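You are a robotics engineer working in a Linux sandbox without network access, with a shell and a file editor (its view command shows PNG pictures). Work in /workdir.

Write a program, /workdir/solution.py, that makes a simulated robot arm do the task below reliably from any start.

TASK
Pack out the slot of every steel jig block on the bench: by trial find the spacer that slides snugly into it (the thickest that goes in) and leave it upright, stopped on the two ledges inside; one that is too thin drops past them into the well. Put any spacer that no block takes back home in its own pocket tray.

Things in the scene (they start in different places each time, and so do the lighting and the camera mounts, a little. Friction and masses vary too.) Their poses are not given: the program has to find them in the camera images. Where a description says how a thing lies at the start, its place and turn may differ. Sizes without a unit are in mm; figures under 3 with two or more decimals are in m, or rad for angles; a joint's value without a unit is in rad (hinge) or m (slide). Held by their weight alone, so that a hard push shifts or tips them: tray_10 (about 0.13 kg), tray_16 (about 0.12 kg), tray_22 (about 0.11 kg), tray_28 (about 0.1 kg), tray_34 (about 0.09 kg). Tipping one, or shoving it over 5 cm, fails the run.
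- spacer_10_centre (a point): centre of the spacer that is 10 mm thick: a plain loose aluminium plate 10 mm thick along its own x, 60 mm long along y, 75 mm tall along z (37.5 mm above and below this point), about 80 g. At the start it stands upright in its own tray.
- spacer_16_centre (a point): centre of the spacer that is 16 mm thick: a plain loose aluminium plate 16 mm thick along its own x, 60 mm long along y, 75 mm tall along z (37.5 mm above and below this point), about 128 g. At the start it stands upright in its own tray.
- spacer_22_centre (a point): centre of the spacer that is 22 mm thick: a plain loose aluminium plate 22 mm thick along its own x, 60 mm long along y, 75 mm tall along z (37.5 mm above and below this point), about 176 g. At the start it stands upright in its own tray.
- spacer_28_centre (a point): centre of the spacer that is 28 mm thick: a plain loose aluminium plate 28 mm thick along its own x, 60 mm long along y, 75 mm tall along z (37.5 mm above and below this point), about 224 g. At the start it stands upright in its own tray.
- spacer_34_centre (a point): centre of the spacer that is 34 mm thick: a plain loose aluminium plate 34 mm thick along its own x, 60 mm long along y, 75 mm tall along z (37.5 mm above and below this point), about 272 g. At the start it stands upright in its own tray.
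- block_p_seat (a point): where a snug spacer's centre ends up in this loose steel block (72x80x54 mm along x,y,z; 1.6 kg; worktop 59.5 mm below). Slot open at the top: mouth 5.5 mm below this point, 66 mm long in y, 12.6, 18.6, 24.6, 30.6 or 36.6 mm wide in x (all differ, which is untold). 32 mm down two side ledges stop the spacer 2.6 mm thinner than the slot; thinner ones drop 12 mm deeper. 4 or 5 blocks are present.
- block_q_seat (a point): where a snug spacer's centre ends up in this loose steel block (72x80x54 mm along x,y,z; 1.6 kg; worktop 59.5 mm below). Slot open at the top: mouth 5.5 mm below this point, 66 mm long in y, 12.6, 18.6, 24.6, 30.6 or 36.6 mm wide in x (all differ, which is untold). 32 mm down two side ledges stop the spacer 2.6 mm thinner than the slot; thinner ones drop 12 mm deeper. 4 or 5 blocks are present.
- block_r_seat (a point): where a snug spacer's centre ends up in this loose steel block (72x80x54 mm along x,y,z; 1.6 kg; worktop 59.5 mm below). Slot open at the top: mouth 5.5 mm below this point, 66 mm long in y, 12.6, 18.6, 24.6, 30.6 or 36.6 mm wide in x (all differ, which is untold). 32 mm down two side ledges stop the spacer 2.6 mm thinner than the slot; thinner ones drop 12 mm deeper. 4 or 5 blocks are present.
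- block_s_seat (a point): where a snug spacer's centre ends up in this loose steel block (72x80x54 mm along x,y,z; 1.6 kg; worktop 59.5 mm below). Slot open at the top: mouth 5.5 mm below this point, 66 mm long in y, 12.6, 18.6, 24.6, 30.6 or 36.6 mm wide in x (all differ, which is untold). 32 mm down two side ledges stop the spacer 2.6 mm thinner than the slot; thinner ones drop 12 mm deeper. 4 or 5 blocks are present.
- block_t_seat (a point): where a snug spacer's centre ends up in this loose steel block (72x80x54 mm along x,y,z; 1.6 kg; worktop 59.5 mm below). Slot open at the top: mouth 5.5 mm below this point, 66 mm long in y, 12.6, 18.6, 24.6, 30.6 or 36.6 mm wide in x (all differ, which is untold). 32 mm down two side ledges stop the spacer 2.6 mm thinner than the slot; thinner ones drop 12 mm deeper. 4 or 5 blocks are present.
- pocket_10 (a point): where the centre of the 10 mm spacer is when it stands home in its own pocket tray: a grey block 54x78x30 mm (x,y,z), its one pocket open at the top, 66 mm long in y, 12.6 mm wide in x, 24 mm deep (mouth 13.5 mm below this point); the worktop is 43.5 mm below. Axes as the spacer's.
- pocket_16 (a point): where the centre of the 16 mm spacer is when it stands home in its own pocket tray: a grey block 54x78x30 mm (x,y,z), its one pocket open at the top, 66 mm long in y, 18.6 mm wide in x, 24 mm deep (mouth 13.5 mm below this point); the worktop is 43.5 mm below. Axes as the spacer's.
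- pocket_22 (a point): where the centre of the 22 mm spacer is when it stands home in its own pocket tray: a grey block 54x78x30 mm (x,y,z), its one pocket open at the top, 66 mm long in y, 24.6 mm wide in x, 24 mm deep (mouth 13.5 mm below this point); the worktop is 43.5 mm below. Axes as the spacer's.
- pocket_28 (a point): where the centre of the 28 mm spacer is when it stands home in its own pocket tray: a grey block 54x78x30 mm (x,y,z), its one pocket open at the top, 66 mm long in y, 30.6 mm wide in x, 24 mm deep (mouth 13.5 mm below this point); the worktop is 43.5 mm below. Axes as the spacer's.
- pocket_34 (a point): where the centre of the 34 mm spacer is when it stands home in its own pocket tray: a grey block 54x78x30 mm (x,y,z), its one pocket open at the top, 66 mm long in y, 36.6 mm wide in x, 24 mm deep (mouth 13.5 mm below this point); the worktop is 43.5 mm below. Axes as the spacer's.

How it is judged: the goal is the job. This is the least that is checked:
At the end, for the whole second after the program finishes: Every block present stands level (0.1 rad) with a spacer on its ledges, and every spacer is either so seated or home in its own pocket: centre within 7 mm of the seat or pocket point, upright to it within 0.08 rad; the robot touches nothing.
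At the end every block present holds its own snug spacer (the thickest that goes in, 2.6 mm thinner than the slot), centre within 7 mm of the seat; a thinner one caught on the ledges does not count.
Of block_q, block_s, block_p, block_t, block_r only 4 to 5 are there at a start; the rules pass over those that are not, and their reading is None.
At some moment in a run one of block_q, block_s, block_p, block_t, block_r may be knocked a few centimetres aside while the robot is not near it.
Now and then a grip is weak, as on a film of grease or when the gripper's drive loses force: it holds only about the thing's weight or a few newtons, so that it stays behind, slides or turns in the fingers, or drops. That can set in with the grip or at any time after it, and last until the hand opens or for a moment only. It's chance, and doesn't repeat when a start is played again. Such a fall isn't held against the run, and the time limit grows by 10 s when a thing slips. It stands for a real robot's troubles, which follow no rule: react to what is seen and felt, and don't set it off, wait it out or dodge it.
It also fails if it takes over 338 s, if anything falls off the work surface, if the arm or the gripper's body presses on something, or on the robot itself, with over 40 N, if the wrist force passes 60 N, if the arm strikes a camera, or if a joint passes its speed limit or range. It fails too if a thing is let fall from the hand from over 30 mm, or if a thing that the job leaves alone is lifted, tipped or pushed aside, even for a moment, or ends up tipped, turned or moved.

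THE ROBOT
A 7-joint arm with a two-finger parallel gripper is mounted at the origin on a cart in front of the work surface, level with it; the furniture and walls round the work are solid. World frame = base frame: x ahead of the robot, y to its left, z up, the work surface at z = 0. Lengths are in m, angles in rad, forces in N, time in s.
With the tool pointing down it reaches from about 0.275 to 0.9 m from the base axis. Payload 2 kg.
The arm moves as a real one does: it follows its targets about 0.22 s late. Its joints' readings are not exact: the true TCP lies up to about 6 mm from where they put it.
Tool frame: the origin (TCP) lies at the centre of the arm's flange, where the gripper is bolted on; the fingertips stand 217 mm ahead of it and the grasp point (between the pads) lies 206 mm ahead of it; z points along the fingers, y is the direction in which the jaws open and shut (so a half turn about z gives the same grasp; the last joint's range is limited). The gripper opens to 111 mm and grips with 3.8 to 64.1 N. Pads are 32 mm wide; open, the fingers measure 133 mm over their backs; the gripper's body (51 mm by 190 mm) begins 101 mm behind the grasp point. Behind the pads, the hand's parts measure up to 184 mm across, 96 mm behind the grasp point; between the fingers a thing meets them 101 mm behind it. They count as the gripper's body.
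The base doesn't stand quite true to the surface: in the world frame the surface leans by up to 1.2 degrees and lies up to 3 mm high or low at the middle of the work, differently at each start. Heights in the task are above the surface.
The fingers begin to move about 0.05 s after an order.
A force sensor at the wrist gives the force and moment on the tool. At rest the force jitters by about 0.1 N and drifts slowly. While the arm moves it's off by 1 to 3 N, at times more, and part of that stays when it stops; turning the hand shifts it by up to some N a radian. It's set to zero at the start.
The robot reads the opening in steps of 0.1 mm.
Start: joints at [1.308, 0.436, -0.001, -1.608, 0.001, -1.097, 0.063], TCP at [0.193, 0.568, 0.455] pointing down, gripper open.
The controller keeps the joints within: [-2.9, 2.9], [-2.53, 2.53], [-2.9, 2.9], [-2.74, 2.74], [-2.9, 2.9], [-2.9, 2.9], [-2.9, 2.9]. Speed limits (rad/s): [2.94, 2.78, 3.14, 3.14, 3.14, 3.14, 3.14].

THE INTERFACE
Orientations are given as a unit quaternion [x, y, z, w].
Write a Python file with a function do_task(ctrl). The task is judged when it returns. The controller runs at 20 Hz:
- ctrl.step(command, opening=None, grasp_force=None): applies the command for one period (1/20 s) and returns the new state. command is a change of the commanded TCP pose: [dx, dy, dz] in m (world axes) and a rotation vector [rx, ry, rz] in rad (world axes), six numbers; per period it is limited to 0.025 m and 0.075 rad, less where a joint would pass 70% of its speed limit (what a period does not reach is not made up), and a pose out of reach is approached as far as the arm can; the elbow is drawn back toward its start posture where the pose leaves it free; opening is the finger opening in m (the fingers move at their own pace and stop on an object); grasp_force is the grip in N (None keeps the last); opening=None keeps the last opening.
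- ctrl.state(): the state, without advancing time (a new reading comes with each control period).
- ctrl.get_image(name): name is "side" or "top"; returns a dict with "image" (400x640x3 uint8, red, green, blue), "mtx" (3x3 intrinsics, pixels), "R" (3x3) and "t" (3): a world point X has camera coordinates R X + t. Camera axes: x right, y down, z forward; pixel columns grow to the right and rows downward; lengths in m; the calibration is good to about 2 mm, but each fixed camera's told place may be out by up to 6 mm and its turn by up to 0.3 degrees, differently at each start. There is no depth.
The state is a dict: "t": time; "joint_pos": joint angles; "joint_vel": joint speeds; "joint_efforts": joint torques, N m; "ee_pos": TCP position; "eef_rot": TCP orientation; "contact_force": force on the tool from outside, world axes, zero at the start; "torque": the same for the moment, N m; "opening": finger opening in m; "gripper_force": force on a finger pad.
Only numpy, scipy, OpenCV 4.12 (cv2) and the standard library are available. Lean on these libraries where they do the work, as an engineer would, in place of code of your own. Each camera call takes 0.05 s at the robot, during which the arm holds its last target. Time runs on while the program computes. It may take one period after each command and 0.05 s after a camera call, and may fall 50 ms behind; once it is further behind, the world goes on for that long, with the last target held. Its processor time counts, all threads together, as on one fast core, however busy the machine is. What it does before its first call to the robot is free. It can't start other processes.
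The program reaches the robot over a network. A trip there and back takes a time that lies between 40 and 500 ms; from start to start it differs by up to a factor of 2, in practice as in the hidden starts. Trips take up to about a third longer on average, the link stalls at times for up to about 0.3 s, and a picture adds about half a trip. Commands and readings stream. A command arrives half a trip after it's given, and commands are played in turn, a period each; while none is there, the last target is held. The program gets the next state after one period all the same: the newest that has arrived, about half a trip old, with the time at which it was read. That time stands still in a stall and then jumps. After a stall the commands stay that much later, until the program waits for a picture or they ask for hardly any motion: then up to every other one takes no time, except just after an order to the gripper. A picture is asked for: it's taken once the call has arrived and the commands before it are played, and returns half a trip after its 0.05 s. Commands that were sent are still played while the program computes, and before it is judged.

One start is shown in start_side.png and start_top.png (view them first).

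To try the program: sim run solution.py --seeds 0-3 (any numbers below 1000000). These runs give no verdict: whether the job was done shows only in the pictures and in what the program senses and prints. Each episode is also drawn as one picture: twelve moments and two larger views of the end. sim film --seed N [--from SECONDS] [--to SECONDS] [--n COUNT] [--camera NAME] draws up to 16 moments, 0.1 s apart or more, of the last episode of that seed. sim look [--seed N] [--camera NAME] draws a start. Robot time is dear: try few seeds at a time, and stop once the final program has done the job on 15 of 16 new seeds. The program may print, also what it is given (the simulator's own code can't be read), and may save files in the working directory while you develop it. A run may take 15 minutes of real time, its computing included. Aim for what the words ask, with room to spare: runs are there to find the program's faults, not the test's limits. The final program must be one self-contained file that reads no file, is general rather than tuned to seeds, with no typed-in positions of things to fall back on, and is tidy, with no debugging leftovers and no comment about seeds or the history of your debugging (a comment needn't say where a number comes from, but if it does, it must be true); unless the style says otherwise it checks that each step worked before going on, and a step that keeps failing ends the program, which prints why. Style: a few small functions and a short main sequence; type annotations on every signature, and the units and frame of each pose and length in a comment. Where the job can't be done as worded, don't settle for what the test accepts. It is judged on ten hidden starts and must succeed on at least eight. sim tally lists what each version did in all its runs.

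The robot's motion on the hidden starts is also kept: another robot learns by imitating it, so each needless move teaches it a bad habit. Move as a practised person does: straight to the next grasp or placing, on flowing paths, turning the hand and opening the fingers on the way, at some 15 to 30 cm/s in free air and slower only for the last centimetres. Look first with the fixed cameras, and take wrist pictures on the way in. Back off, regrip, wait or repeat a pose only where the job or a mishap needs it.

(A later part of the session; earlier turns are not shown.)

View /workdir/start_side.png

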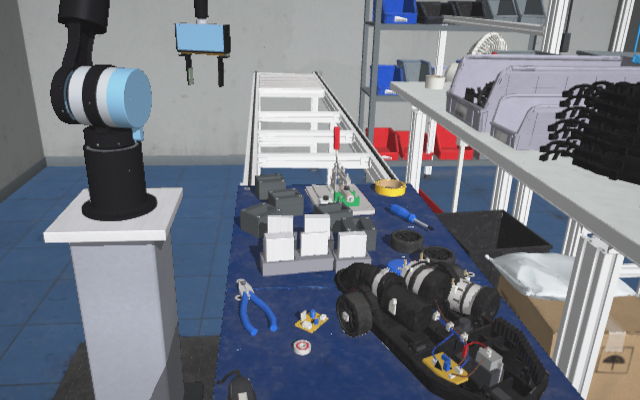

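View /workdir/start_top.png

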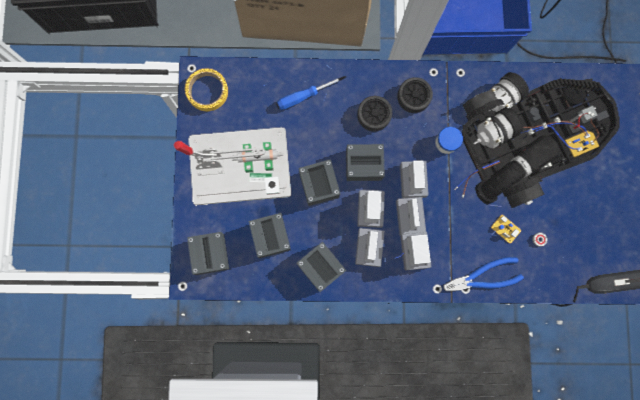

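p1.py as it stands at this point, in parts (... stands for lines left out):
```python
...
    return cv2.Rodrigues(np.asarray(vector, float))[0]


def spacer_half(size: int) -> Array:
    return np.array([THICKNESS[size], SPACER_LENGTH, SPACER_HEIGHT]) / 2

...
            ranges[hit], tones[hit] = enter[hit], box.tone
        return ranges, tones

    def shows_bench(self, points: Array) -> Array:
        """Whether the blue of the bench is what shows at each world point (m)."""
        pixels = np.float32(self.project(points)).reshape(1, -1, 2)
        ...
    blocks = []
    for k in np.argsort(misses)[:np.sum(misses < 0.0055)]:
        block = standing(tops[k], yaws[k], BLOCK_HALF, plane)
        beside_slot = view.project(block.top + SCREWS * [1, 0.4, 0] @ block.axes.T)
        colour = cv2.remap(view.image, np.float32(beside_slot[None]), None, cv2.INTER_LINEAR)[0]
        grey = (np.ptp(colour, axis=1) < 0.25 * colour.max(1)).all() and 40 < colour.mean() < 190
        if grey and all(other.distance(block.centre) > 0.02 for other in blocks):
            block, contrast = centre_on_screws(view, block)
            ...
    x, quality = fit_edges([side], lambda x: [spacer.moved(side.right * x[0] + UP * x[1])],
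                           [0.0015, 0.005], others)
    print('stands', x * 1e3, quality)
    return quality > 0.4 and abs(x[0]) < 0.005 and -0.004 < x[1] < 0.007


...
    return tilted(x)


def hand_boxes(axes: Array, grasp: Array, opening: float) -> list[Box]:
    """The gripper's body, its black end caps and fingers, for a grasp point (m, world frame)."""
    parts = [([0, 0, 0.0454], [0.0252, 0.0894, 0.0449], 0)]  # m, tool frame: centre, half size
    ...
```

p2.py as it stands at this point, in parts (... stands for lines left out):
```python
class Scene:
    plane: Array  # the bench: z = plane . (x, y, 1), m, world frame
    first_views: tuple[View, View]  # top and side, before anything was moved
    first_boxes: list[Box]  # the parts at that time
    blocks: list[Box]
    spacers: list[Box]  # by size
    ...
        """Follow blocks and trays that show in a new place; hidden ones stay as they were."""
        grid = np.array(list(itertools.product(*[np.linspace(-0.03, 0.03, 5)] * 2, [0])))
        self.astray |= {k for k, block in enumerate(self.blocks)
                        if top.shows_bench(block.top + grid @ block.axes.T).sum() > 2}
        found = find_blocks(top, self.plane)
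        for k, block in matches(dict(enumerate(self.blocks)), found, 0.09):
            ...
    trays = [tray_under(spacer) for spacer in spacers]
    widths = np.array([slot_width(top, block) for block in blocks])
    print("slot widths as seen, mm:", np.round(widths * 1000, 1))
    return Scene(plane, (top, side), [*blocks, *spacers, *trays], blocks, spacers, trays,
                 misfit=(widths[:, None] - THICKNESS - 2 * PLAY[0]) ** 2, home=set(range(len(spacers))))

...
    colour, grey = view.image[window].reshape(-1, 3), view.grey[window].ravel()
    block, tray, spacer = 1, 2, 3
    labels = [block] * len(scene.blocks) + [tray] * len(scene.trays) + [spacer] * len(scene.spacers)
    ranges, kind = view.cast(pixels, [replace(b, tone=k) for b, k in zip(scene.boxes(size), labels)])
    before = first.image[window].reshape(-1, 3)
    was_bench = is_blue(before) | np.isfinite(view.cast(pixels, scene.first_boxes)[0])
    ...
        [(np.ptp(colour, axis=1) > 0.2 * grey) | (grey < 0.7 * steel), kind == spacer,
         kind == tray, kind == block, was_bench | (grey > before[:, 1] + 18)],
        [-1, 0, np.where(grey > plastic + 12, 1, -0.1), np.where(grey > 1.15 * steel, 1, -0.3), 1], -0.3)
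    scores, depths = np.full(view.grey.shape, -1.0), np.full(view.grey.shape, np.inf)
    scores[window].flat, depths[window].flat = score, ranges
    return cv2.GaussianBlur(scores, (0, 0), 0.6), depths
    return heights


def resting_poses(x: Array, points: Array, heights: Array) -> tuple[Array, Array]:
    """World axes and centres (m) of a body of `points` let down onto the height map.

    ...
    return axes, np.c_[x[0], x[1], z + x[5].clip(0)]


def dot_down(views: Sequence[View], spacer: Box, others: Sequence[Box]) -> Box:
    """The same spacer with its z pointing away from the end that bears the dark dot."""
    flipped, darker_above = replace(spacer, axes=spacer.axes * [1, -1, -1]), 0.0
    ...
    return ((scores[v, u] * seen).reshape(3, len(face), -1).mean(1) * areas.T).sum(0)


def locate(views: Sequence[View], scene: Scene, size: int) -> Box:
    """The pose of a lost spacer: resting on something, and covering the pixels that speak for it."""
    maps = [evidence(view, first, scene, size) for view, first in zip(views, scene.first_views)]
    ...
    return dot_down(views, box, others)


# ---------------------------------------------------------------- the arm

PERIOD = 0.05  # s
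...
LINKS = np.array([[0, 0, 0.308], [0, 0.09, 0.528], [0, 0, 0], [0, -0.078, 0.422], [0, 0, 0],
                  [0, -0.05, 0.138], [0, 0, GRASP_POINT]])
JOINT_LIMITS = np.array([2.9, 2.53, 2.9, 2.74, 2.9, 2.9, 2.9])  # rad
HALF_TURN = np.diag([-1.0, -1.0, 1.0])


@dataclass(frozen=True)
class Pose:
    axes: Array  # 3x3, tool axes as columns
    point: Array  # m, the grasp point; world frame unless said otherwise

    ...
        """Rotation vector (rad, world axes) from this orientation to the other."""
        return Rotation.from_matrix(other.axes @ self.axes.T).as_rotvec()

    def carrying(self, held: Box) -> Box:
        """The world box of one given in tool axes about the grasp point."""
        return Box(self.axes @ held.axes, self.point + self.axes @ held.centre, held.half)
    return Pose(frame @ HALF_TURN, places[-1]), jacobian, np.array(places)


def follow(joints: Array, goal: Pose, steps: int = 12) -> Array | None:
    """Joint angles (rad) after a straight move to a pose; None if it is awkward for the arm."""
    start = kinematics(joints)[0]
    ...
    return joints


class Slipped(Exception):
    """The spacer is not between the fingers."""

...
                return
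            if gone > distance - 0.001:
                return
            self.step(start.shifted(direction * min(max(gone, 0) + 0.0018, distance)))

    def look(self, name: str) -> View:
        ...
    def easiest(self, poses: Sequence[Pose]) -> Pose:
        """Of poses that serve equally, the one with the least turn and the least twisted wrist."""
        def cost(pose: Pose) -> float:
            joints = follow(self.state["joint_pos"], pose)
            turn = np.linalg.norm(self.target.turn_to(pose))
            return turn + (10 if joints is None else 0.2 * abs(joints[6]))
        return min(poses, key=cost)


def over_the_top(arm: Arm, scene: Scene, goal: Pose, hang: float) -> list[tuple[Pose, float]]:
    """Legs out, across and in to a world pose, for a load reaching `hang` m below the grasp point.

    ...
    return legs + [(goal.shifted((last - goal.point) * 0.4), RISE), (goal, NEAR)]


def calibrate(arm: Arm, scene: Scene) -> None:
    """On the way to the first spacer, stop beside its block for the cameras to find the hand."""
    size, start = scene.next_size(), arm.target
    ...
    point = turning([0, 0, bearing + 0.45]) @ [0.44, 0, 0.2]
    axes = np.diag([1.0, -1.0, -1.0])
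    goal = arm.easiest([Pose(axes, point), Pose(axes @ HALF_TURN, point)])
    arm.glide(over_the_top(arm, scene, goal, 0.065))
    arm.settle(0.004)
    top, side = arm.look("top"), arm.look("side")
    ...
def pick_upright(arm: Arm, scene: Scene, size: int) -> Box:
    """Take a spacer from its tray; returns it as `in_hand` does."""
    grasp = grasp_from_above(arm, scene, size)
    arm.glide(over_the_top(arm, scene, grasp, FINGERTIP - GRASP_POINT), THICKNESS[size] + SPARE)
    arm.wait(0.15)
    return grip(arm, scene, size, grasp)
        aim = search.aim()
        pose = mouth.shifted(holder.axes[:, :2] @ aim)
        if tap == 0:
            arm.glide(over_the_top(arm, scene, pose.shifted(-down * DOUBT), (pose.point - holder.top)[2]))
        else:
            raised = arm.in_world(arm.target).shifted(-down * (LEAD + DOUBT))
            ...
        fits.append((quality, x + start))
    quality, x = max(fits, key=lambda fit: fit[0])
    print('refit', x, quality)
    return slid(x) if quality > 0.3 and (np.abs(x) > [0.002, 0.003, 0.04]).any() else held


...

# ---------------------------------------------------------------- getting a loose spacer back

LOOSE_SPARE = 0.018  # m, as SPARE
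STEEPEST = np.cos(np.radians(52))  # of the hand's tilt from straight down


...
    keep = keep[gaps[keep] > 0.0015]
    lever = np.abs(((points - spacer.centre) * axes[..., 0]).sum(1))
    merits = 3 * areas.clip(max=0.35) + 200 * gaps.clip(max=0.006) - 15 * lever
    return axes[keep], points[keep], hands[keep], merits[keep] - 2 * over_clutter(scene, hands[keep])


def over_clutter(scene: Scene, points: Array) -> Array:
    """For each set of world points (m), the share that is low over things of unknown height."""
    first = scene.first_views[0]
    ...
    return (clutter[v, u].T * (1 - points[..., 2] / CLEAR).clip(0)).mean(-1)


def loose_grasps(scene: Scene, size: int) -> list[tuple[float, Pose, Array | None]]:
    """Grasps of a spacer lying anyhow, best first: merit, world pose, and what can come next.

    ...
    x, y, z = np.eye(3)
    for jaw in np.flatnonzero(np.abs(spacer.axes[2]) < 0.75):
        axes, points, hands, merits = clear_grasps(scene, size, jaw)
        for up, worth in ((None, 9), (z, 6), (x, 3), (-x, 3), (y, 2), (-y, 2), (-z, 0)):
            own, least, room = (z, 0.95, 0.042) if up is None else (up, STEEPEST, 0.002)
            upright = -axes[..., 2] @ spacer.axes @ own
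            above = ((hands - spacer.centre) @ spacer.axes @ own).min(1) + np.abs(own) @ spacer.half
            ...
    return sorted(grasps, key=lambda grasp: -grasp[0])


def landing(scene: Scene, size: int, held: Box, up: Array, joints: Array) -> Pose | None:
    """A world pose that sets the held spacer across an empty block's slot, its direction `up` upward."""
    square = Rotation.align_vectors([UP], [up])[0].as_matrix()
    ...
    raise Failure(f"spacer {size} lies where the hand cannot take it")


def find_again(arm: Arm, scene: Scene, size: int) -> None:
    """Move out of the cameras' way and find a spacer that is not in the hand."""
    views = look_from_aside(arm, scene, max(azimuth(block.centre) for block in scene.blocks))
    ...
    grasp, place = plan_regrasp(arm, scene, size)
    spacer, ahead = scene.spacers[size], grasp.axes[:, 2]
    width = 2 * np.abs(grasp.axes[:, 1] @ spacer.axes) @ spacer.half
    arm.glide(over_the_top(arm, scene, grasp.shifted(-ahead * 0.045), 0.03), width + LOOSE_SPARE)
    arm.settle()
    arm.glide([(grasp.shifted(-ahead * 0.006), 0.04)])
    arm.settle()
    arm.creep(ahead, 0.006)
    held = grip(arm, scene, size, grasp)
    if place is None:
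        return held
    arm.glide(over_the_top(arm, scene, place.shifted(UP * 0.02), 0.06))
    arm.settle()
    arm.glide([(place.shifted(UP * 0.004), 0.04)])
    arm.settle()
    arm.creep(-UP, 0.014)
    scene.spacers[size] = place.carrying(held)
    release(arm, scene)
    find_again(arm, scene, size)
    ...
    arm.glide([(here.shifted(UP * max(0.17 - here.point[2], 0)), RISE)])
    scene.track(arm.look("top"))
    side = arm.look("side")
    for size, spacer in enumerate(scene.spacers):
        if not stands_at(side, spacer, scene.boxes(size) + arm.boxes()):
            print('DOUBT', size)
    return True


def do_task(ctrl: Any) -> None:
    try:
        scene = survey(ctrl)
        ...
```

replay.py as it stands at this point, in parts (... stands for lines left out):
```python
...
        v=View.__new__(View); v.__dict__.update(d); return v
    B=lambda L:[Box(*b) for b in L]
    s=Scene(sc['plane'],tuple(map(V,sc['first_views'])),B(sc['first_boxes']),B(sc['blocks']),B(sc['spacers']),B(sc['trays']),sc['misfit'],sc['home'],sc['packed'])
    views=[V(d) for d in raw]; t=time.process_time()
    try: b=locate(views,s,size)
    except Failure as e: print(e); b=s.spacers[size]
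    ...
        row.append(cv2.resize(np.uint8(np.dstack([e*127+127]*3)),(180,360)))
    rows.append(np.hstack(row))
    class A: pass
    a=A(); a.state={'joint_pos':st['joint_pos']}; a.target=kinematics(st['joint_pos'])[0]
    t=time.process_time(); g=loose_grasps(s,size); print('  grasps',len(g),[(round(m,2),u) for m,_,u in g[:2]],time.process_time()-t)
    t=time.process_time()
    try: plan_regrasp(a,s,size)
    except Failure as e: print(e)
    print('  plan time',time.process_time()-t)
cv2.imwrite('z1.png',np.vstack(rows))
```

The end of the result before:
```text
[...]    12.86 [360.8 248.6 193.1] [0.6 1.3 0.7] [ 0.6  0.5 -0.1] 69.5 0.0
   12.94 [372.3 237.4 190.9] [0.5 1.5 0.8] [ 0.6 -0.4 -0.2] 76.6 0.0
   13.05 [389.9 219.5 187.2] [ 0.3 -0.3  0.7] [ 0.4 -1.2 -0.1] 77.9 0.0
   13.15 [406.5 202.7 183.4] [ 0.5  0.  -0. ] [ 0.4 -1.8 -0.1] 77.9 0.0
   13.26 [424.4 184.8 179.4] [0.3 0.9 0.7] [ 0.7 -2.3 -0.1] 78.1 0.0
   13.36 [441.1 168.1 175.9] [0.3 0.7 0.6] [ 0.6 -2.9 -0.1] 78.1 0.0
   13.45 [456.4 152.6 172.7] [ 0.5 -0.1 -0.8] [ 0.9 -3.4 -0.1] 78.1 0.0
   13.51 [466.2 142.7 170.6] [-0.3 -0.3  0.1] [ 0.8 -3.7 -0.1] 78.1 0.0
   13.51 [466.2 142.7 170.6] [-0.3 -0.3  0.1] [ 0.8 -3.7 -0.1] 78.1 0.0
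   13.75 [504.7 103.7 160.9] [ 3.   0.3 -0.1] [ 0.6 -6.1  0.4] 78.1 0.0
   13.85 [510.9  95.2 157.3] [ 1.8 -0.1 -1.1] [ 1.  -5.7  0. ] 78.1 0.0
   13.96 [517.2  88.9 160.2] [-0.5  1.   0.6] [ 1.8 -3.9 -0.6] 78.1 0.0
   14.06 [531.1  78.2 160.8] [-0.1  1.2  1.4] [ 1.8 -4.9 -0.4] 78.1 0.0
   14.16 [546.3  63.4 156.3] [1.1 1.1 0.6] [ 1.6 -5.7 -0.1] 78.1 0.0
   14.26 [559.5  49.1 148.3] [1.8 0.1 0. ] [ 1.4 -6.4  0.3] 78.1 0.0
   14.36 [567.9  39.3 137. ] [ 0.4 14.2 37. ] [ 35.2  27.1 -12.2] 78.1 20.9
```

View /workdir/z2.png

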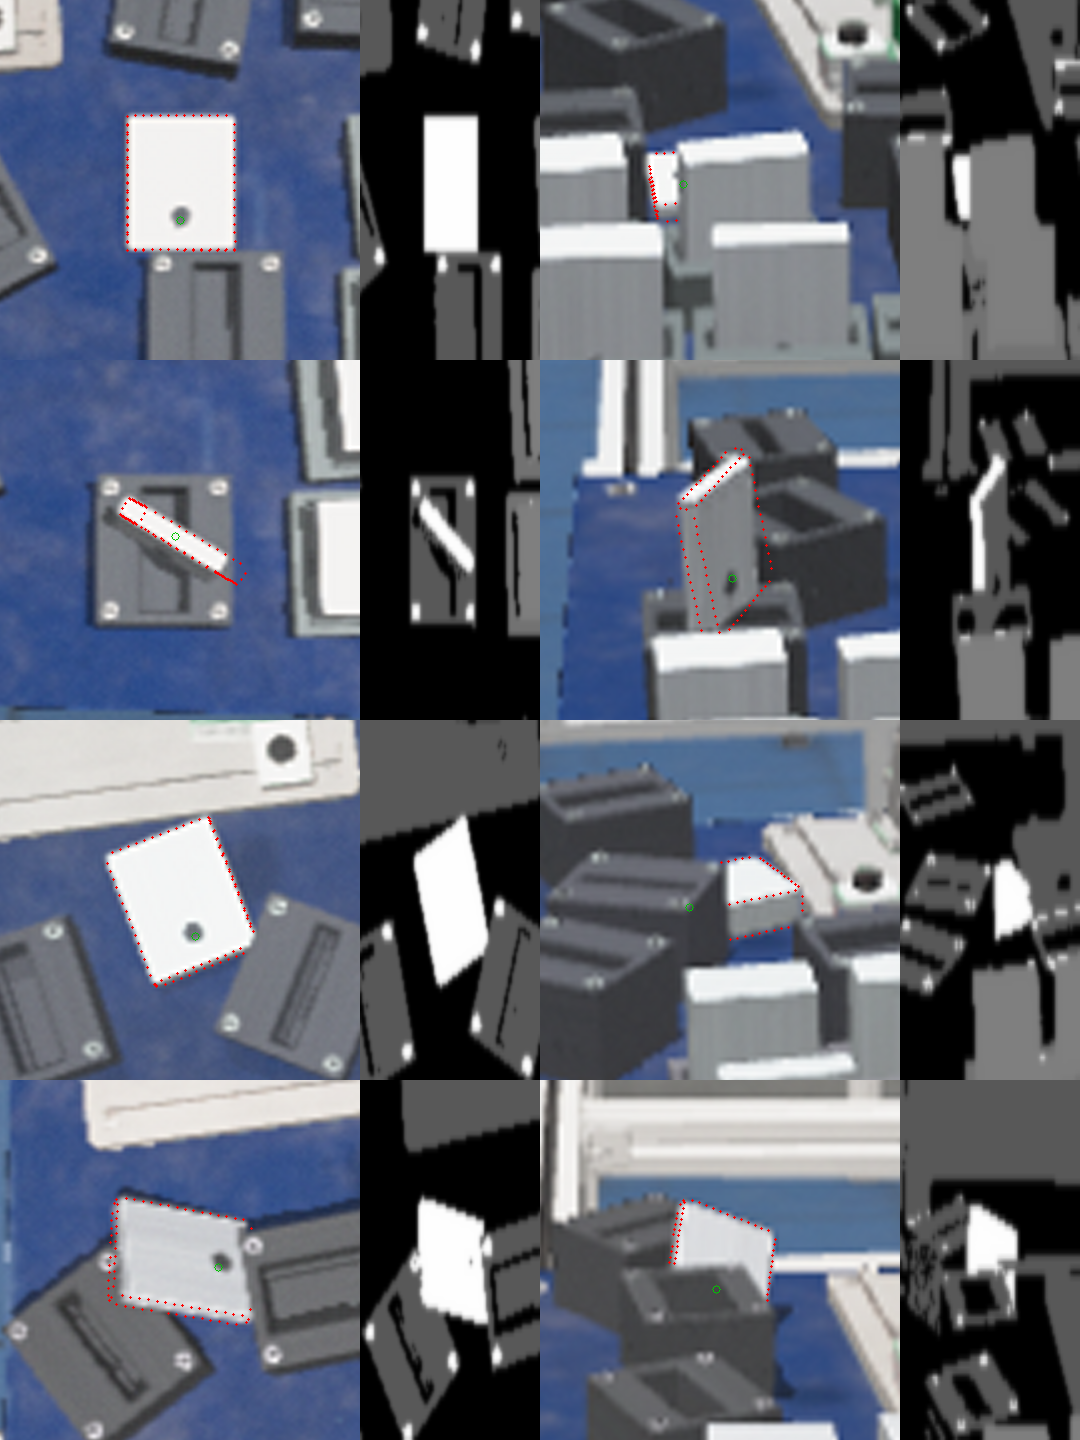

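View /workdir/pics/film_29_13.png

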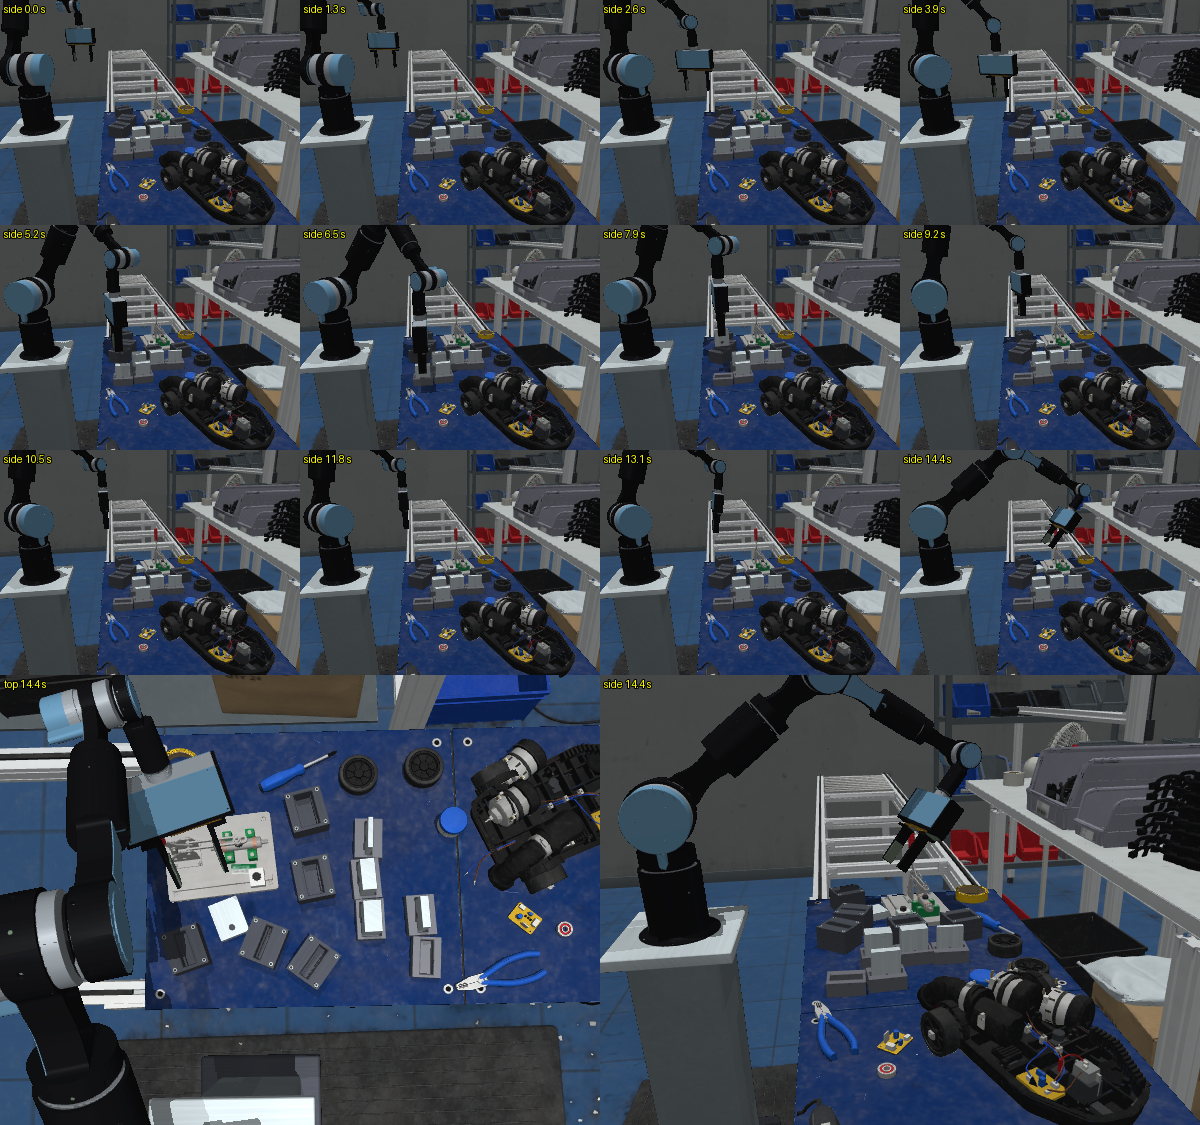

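```bash
cd /workdir; python3 - <<'E'
s=open('p1.py').read()
a=s.index("    def shows_bench");b=s.index("    def patch")
s=s[:a]+'''    def colours(self, points: Array) -> Array:
        """RGB seen at world points (m)."""
        pixels = np.int32(self.project(points) + 0.5).clip(0, np.array(self.grey.shape[::-1]) - 1)
        return self.image[pixels[..., 1], pixels[..., 0]]

'''+s[b:]
s=s.replace('''        beside_slot = view.project(block.top + SCREWS * [1, 0.4, 0] @ block.axes.T)
        colour = cv2.remap(view.image, np.float32(beside_slot[None]), None, cv2.INTER_LINEAR)[0]
''','''        colour = view.colours(block.top + SCREWS * [1, 0.4, 0] @ block.axes.T)
''')
s=s.replace("-0.004 < x[1] < 0.007","-0.0052 < x[1] < 0.007")
s=s.replace("def hand_boxes",'''def tall_things(top: View, side: View, plane: Array) -> Array:
    """World points (m) on and under tall, vividly coloured things, by matching hues in both views."""
    def hue(colours: Array) -> Array:
        chroma = colours - colours.mean(-1, keepdims=True)
        vivid = (np.ptp(colours, axis=-1) > 0.4 * colours.max(-1) + 15) & (colours.argmax(-1) != 2)
        return chroma / (np.linalg.norm(chroma, axis=-1, keepdims=True) + 1e-6) * vivid[..., None]

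    pixels = np.argwhere(hue(top.image).any(-1))[:, ::-1]
    points = np.vstack([top.on_plane(pixels, plane, height) for height in np.arange(0.1, 0.35, 0.01)])
    points = points[within_reach(points) & ((hue(top.colours(points)) * hue(side.colours(points))).sum(1) > 0.9)]
    return np.unique(np.vstack([points * [1, 1, share] for share in np.linspace(0.5, 1, 8)]).round(2), axis=0)


def hand_boxes''')
open('p1.py','w').write(s)

s=open('p2.py').read()
s=s.replace("top.shows_bench(block.top + grid @ block.axes.T).sum()","is_blue(top.colours(block.top + grid @ block.axes.T)).sum()")
s=s.replace("first_boxes: list[Box]  # the parts at that time","first_boxes: list[Box]  # the blocks, trays and spacers at that time")
s=s.replace("[*blocks, *spacers, *trays], blocks","[*blocks, *trays, *spacers], blocks")
a=s.index("    ranges, kind = view.cast");b=s.index("    scores, depths = np.full")
s=s[:a]+'''    (ranges, kind), (_, first_kind) = (view.cast(pixels, [replace(b, tone=k) for b, k in zip(boxes, labels)])
                                       for boxes in (scene.boxes(size), scene.first_boxes))
    before = first.image[window].reshape(-1, 3)
    brighter = (grey > before[:, 1] + 18) & (kind == first_kind)
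    steel, plastic = (np.percentile(grey[kind == k], 92) for k in (block, tray))
    score = np.select(
        [(np.ptp(colour, axis=1) > 0.2 * grey) | (grey < 0.7 * steel), kind == spacer, kind == tray,
         kind == block, is_blue(before) | (first_kind > 0) | brighter],
        [-1, 0, np.where(grey > plastic + 12, 1, -0.1), np.where(brighter | (grey > 1.15 * steel), 1, -0.3), 1],
        -0.3)
'''+s[b:]
a=s.index("def resting_poses");b=s.index("def dot_down")
s=s[:a]+'''def let_down(axes: Array, places: Array, half: Array, heights: Array) -> Array:
    """World centres (m) of a box let down onto the height map, for many axes and x, y places (m)."""
    lattice = np.array(list(itertools.product((-1, 1), np.linspace(-1, 1, 7), np.linspace(-1, 1, 9))))
    offsets = lattice * half @ axes.mT
    cells = np.int32((offsets[..., :2] + places[:, None] + [0, 1]) * 1000 + 0.5).clip(0, [999, 1999])
    return np.c_[places, (heights[cells[..., 0], cells[..., 1]] - offsets[..., 2]).max(1)]


'''+s[b:]
a=s.index("def locate");b=s.index("# ---------------------------------------------------------------- the arm")
s=s[:a]+'''def rough_poses(covered: Callable[[Array, Array], Array], spots: Array, half: Array, heights: Array) -> list[Box]:
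    """Low resting poses near world spots (m) that cover most evidence: flat, on edge, on end, leaning."""
    def poses(x: Array) -> tuple[Array, Array]:
        """Rows of x: x, y (m), three Euler angles (rad), and a lift (m) for lying on something unknown."""
        axes = Rotation.from_euler("ZYX", x[2:5].T).as_matrix()
        return axes, let_down(axes, x[:2].T, half, heights) + np.outer(x[5].clip(0), UP)

    def cost(x: Array) -> Array:
        axes, centres = poses(x)
        return 1500 * centres[:, 2] + 4000 * x[5].clip(0) - covered(axes, centres)

    rng, quarter, boxes = np.random.default_rng(0), np.pi / 2, []
    for tip, spread in (((quarter, 0), 0.1), ((0, quarter), 0.1), ((0, 0), 0.1), ((0, 0), quarter)):
        starts = np.c_[rng.choice(spots, 2000)[:, :2] + rng.normal(0, 0.006, (2000, 2)),
                       rng.uniform(-1, 1, (2000, 3)) * [np.pi, spread, spread] + [0, *tip], np.zeros(2000)]
        starts = starts[np.argsort(cost(starts.T))[:50]]
        bounds = np.c_[starts.min(0), starts.max(0)] + np.outer([0.02, 0.02, 0.3, 0.3, 0.3, 0.03], [-1, 1])
        best = differential_evolution(cost, bounds, strategy="randtobest1bin", maxiter=60, init=starts, tol=0,
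                                      recombination=0.9, polish=False, updating="deferred", vectorized=True,
                                      seed=0)
        (axes,), (centre,) = poses(best.x[:, None])
        boxes.append(Box(axes, centre, half))
    return boxes


def squared(box: Box, plane: Array, heights: Array) -> Box:
    """The box tipped onto its nearest face, and let down onto the height map."""
    axis = np.argmax(np.abs(box.axes[2]))
    normal = np.append(-plane[:2], 1)
    axes = turn_onto(box.axes[:, axis] * np.sign(box.axes[2, axis]), normal) @ box.axes
    return Box(axes, let_down(axes[None], box.centre[None, :2], box.half, heights)[0], box.half)


def locate(views: Sequence[View], scene: Scene, size: int) -> Box:
    """The pose of a lost spacer: resting on something, and covering the pixels that speak for it."""
    maps = [evidence(view, first, scene, size) for view, first in zip(views, scene.first_views)]
    heights, half, others = height_map(scene, size), spacer_half(size), scene.boxes(size)

    def covered(axes: Array, centres: Array) -> Array:
        return sum(coverage(view, pair, axes, centres, half) for view, pair in zip(views, maps))

    def refined(box: Box, square: bool) -> tuple[float, Box]:
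        sigma = [0.003, 0.003, 0.0002, 0.001, 0.001, 0.05] if square else [0.002] * 3 + [0.06] * 3
        for search in (square, False):
            x, quality = fit_edges(views, lambda x: [box.moved(x[:3], x[3:])], sigma, others, search)
            box = box.moved(x[:3], x[3:])
        return quality + covered(box.axes[None], box.centre[None])[0] / 1200 + 0.1 * square, box

    spots = views[0].on_plane(np.argwhere(cv2.blur(maps[0][0], (3, 3)) > 0.6)[:, ::-1], scene.plane, 0.04)
    rough = rough_poses(covered, np.r_[spots[within_reach(spots)], [scene.spacers[size].centre]], half, heights)
    likely = [scene.spacers[size], *(seated(holder, size, 0.0) for holder in (scene.trays[size], *scene.blocks))]
    fits = [refined(box, False) for box in rough]
    fits += [refined(squared(box, scene.plane, heights), True) for box in rough + likely]
    print('locate', np.round([f[0] for f in fits], 2))
    merit, box = max(fits, key=lambda fit: fit[0])
    if merit < 0.5:
        raise Failure(f"spacer {size} cannot be found")
    return dot_down(views, box, others)


'''+s[b:]

a=s.index("def follow");b=s.index("class Slipped")
s=s[:a]+'''def follow(joints: Array, goals: Sequence[Pose], tall: Array) -> Array | None:
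    """Joint angles (rad) after straight moves through poses.

    None if the way is awkward for the arm, or if the hand comes close to the `tall` world points (m).
    """
    for goal in goals:
        start = kinematics(joints)[0]
        shift, turn = goal.point - start.point, start.turn_to(goal)
        steps = 1 + int(max(np.linalg.norm(shift) / 0.03, np.linalg.norm(turn) / 0.12))
        for share in np.linspace(0, 1, steps + 1)[1:]:
            now, jacobian, places = kinematics(joints)
            then = Pose(turning(turn * share) @ start.axes, start.point + share * shift)
            change = np.linalg.pinv(jacobian) @ np.r_[then.point - now.point, now.turn_to(then)]
            joints, wrist = joints + change, places[5]
            if ((np.abs(joints) > JOINT_LIMITS - 0.25).any() or np.abs(change).max() > 0.5
                    or wrist[0] > 0.76 or np.hypot(*wrist[:2]) < 0.3
                    or any((then.carrying(part).distance(tall) < 0.02).any() for part in HAND_HULL)):
                return None
    return joints


'''+s[b:]
s=s.replace('''HALF_TURN = np.diag([-1.0, -1.0, 1.0])
''','''HALF_TURN = np.diag([-1.0, -1.0, 1.0])
# Fingers, body, neck and wrist: m, tool axes about the grasp point.
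HAND_HULL = [Box(np.eye(3), -UP * back, np.array(half)) for back, half in (
    (0.045, [0.016, 0.06, 0.056]), (0.154, [0.026, 0.095, 0.053]), (0.26, [0.04, 0.04, 0.055]),
    (0.345, [0.11, 0.11, 0.05]))]
''')
s=s.replace('follow(self.state["joint_pos"], pose)','follow(self.state["joint_pos"], [pose], np.empty((0, 3)))')
s=s.replace('''    def carrying(self''','''    def upright(self) -> Pose:
        """The same, with the fingers swung to point straight down."""
        return Pose(turn_onto(self.axes[:, 2], -UP) @ self.axes, self.point)

    def carrying(self''')
a=s.index("def over_the_top");b=s.index("def calibrate")
s=s[:a]+'''def route(scene: Scene, here: Pose, goal: Pose, hang: float | None) -> list[tuple[Pose, float]]:
    """Legs out, across and in, between world poses; a load reaches `hang` m below the grasp point.

    The hand turns all the way from being clear of the start to closing in on the goal.
    A hand that is tilted at either end crosses over upright.
    """
    level = max(scene.plane @ [*goal.point[:2], 1] + CLEAR, *(b.highest + 0.025 for b in scene.boxes()))
    level += hang or FINGERTIP - GRASP_POINT
    first, last = (pose.shifted((UP if hang else -pose.axes[:, 2]) * np.clip(level - pose.point[2], 0, 0.045))
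                   for pose in (here, goal))
    up, over = (pose.shifted(UP * max(level - pose.point[2], 0)) for pose in (first, last))
    if max(here.axes[2, 2], goal.axes[2, 2]) > -0.95:
        crossing = [(up, RISE), (up.upright(), RISE), (over.upright(), FAST), (over, RISE), (last, RISE)]
    else:
        points = [pose.point for pose in (first, up, over, last)]
        way = np.linalg.norm(np.diff(points, axis=0), axis=1).cumsum() + 1e-6
        crossing = [(Pose(turning(here.turn_to(goal) * share) @ here.axes, point), speed)
                    for share, point, speed in zip(way / way[-1], points[1:], (RISE, FAST, RISE))]
    return [(first, RISE), *crossing, (goal.shifted((last.point - goal.point) * 0.4), RISE), (goal, NEAR)]


def travel(arm: Arm, scene: Scene, goal: Pose, hang: float | None = None, opening: float | None = None) -> None:
    """Go over everything to a world pose, setting the opening (m) on the way."""
    arm.glide(route(scene, arm.in_world(arm.target), goal, hang), opening)


'''+s[b:]
s=s.replace("arm.glide(over_the_top(arm, scene, goal, 0.065))","travel(arm, scene, goal, 0.065 if arm.holding else None)")
s=s.replace("arm.glide(over_the_top(arm, scene, grasp, FINGERTIP - GRASP_POINT), THICKNESS[size] + SPARE)","travel(arm, scene, grasp, opening=THICKNESS[size] + SPARE)")
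s=s.replace("arm.glide(over_the_top(arm, scene, pose.shifted(-down * DOUBT), (pose.point - holder.top)[2]))","travel(arm, scene, pose.shifted(-down * DOUBT), (pose.point - holder.top)[2])")
s=s.replace('''    arm.glide(over_the_top(arm, scene, grasp.shifted(-ahead * 0.045), 0.03), width + LOOSE_SPARE)
    arm.settle()
    arm.glide([(grasp.shifted(-ahead * 0.006), 0.04)])
    arm.settle()
    arm.creep(ahead, 0.006)
''','''    travel(arm, scene, grasp.shifted(-ahead * 0.04), opening=width + LOOSE_SPARE)
    arm.glide([(grasp.shifted(-ahead * 0.012), 0.05)])
    arm.settle()
    arm.creep(ahead, 0.012)
''')
s=s.replace('''    arm.glide(over_the_top(arm, scene, place.shifted(UP * 0.02), 0.06))
    arm.settle()
    arm.glide([(place.shifted(UP * 0.004), 0.04)])
    arm.settle()
    arm.creep(-UP, 0.014)
''','''    travel(arm, scene, place.shifted(UP * 0.007), LOOSE_HANG)
    arm.settle()
    arm.creep(-UP, 0.017)
''')
s=s.replace("max(gone, 0) + 0.0018","max(gone, 0) + 0.0022")
s=s.replace("LOOSE_SPARE = 0.018  # m, as SPARE","LOOSE_SPARE = 0.018  # m, as SPARE\nLOOSE_HANG = 0.065  # m that a spacer held anyhow may reach below the grasp point")
s=s.replace("merits[keep] - 2 * over_clutter(scene, hands[keep])","merits[keep] - clutter_risk(scene, hands[keep])")
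a=s.index("def over_clutter");b=s.index("def loose_grasps")
s=s[:a]+'''def clutter_risk(scene: Scene, points: Array) -> Array:
    """For each set of world points (m), a penalty for those low over things of unknown height."""
    first = scene.first_views[0]
    known = np.uint8(is_blue(first.image))
    for box in scene.first_boxes:
        corners = box.centre + list(itertools.product((-1, 1), repeat=3)) * (box.half + 0.004) @ box.axes.T
        cv2.fillConvexPoly(known, cv2.convexHull(np.int32(first.project(corners))), 1)
    clutter = cv2.dilate(cv2.morphologyEx(1 - known, cv2.MORPH_OPEN, np.ones((4, 4))), np.ones((3, 3)))
    u, v = np.int32(first.project(points)).clip(0, np.array(clutter.shape[::-1]) - 1).T
    heights = np.where(clutter[v, u].T, points[..., 2], np.inf)
    return 30 * (1 - heights / 0.14).clip(0).mean(-1) + 6 * (heights.min(-1) < 0.022)


'''+s[b:]
s=s.replace("for up, worth in ((None, 9), (z, 6), (x, 3), (-x, 3), (y, 2), (-y, 2), (-z, 0)):","for up, worth in [(None, 9), (z, 6), (x, 3), (-x, 3), (y, 2), (-y, 2), (-z, 0)][int(jaw > 0):]:")
s=s.replace("(z, 0.95, 0.042)","(z, 0.98, 0.042)")
a=s.index("def landing");b=s.index("def find_again")
s=s[:a]+'''def landings(scene: Scene, size: int, held: Box, up: Array) -> list[Pose]:
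    """World poses, best first, that set the held spacer across an empty slot, its direction `up` upward."""
    hand = hand_points(2 * np.abs(held.axes[1]) @ held.half, 0.016)
    options = []
    for k, yaw in itertools.product(set(range(len(scene.blocks))) - set(scene.packed.values()), range(12)):
        block, turn = scene.blocks[k], turning([0, 0, yaw * np.pi / 6]) @ turn_onto(up, UP)
        spacer = Box(block.axes @ turn, block.top + block.axes[:, 2] * (np.abs(up) @ held.half), held.half)
        pose = holding_at(held, spacer)[0]
        points = pose.point + 0.005 * UP + hand @ pose.axes.T
        if np.abs(turn[0]) @ held.half > 0.028 and clearance(scene.plane, scene.boxes(size), points) > 0.005:
            sideways = abs(spacer.axes[1, 2])  # a lying spacer is easiest to stand up from the side
            options.append((block.distance(scene.spacers[size].centre) - 0.5 * sideways, pose))
    return [pose for _, pose in sorted(options, key=lambda option: option[0])]


def plan_regrasp(arm: Arm, scene: Scene, size: int) -> tuple[Pose, Pose | None]:
    """World poses to take a loose spacer and, unless it can go straight into a slot, to set it down."""
    tall, here, tried = tall_things(*scene.first_views, scene.plane), arm.in_world(arm.target), []
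    for _, grasp, up in loose_grasps(scene, size):
        if any(way is up and (other.axes * grasp.axes).sum() > 2.98 for other, way in tried):
            continue
        tried.append((grasp, up))
        turned = Pose(grasp.axes @ HALF_TURN, grasp.point)
        for pose in sorted((grasp, turned), key=lambda pose: np.linalg.norm(here.turn_to(pose))):
            joints = follow(arm.state["joint_pos"], [leg[0] for leg in route(scene, here, pose, None)], tall)
            if joints is None:
                continue
            print('plan', pose.point, pose.axes[:, 2], up)
            if up is None:
                return pose, None
            for place in landings(scene, size, in_hand(pose, scene.spacers[size]), up)[:12]:
                if follow(joints, [leg[0] for leg in route(scene, pose, place, LOOSE_HANG)], tall) is not None:
                    print('place', place.point, place.axes[:, 2])
                    return pose, place
    raise Failure(f"spacer {size} lies where the hand cannot take it")


'''+s[b:]
s=s.replace("return slid(x) if quality > 0.3 and","return slid(x) if quality > 0.45 and")
a=s.index("    for size, spacer in enumerate(scene.spacers):\n        if not stands_at");b=s.index("def do_task")
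s=s[:a]+'''    doubtful = [size for size, spacer in enumerate(scene.spacers)
                if scene.packed.get(size) not in scene.astray
                and not stands_at(side, spacer, scene.boxes(size) + arm.boxes())]
    for size in doubtful:
        print(f"spacer {size} does not show in its place")
        scene.home.discard(size)
        scene.packed.pop(size, None)
        find_again(arm, scene, size)
    return scene.next_size() is None


'''+s[b:]
open('p2.py','w').write(s)
s=open('p1.py').read()
s=s.replace("def spacer_half",'''def turn_onto(direction: Array, target: Array) -> Array:
    """The least rotation (matrix) that lays one direction on another."""
    return Rotation.align_vectors([target], [direction])[0].as_matrix()


def spacer_half''')
open('p1.py','w').write(s)
s=open('replay.py').read()
s=s.replace("a.target=kin","a.in_world=lambda p:p; a.target=kin").replace("    row=[]","    T=tall_things(*s.first_views,s.plane); print('  tall',len(T),T.min(0),T.max(0))\n    row=[]")
s=s.replace("    views=[V(d)","    n=len(s.blocks)\n    if s.first_boxes[n].half[2]>.03: s.first_boxes=s.first_boxes[:n]+s.first_boxes[n+5:]+s.first_boxes[n:n+5]\n    views=[V(d)")
s=s.replace("cv2.imwrite('z1.png',np.vstack(rows))","rows+=[rows[0]*0]*(len(rows)%2)\ncv2.imwrite('z1.png',np.vstack([np.hstack(rows[i:i+2]) for i in range(0,len(rows),2)]))")
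open('replay.py','w').write(s)
E
OMP_NUM_THREADS=1 python3 replay.py r24677 r24574 r31804 r33780 r33135 r33792
```

View /workdir/z1.png

```text
locate [ 0.42  0.63  0.89  0.88  0.47  0.58  0.72  0.74  0.92  0.92  0.19  0.37 -0.04  0.26  0.34]
r24677 1 [ 0.392 -0.273  0.036] [-0.005 -0.019  1.   ] 1.6551880039999998
  tall 158 [0.61 0.09 0.06] [0.63 0.14 0.19]
  grasps 1641 [(np.float64(13.24), None), (np.float64(13.22), None)] 0.734514645
plan [ 0.394 -0.272  0.055] [-0.092 -0.014 -0.996] None
  plan time 0.8054421709999997
locate [0.36 0.51 0.7  0.47 0.13 0.23 0.75 0.16 0.75 0.75 0.18 0.19 0.06 0.12]
r24574 3 [ 0.44  -0.377  0.045] [0.005 0.009 1.   ] 1.5522712059999995
  tall 171 [ 0.58 -0.62  0.07] [0.63 0.14 0.31]
  grasps 1684 [(np.float64(13.24), None), (np.float64(13.22), None)] 0.6575694819999995
plan [ 0.442 -0.378  0.065] [-0.092  0.011 -0.996] None
  plan time 0.7819347680000002
locate [ 1.68  0.66  1.03  1.68  1.55  0.42  0.62  1.54 -0.02 -0.01  0.32  0.33  0.07  0.26  0.22]
r31804 0 [ 0.515 -0.114  0.011] [-0.992  0.009  0.13 ] 2.139053703
  tall 206 [ 0.58 -0.62  0.06] [0.63 0.14 0.3 ]
  grasps 98 [(np.float64(6.04), array([-1., -0., -0.])), (np.float64(5.93), array([-1., -0., -0.]))] 0.5054576960000006
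plan [ 0.514 -0.114  0.022] [ 0.207 -0.017 -0.978] [-1. -0. -0.]
place [ 0.592 -0.161  0.07 ] [ 0.027  0.07  -0.997]
  plan time 0.8331494969999991
locate [ 1.69  0.53  0.87  1.69  1.73  0.32  0.46  1.73 -0.02 -0.02  0.32  0.33  0.07  0.27  0.24]
r33780 0 [ 0.488 -0.161  0.004] [-1.    -0.008  0.016] 1.4811620839999993
  tall 206 [ 0.58 -0.62  0.06] [0.63 0.14 0.3 ]
  grasps 261 [(np.float64(7.42), array([0., 0., 1.])), (np.float64(7.42), array([0., 0., 1.]))] 0.4875412180000005
plan [ 0.492 -0.161  0.02 ] [-0.616 -0.021 -0.787] [0. 0. 1.]
place [ 0.58  -0.151  0.096] [ 0.618 -0.489 -0.616]
  plan time 0.897460229
locate [ 0.3   0.77  0.94  0.92  0.36  0.63  0.92  0.84  0.91 -0.03  0.35  0.31  0.37  0.26  0.13]
r33780 0 [ 0.405 -0.193  0.093] [ 0.083 -0.033  0.996] 1.8516582249999995
  tall 206 [ 0.58 -0.62  0.06] [0.63 0.14 0.3 ]
  grasps 2069 [(np.float64(13.22), None), (np.float64(13.22), None)] 0.9644504120000015
plan [ 0.401 -0.195  0.12 ] [ 0.123  0.052 -0.991] None
  plan time 1.008379466000001
locate [ 1.7   0.92  0.63  1.7   1.78  0.7   0.6   1.77 -0.14 -0.14  0.02 -0.15 -0.16  0.11 -0.07]
r33135 2 [0.499 0.004 0.014] [-1.     0.013 -0.011] 2.146674078
  tall 170 [0.62 0.1  0.07] [0.64 0.15 0.2 ]
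  grasps 842 [(np.float64(6.21), array([-1., -0., -0.])), (np.float64(6.17), array([-1., -0., -0.]))] 0.6485208709999988
plan [0.503 0.005 0.02 ] [ 0.087  0.046 -0.995] [-1. -0. -0.]
place [ 0.448 -0.062  0.075] [-0.028  0.117 -0.993]
  plan time 0.9480359279999995
locate [ 1.05  1.13  1.1   1.05  1.22  0.64  0.75  1.22  0.04  0.03  0.28  0.26  0.36  0.23 -0.03]
r33792 0 [0.462 0.068 0.05 ] [-1.    -0.01  -0.004] 1.4818206399999987
  tall 222 [ 0.58 -0.62  0.06] [0.63 0.15 0.3 ]
  grasps 260 [(np.float64(6.81), array([0., 0., 1.])), (np.float64(6.72), array([0., 0., 1.]))] 0.7711320529999988
plan [0.459 0.052 0.066] [-0.115 -0.712 -0.693] [0. 0. 1.]
place [0.44  0.011 0.067] [ 0.129 -0.689 -0.713]
  plan time 1.073393694
```

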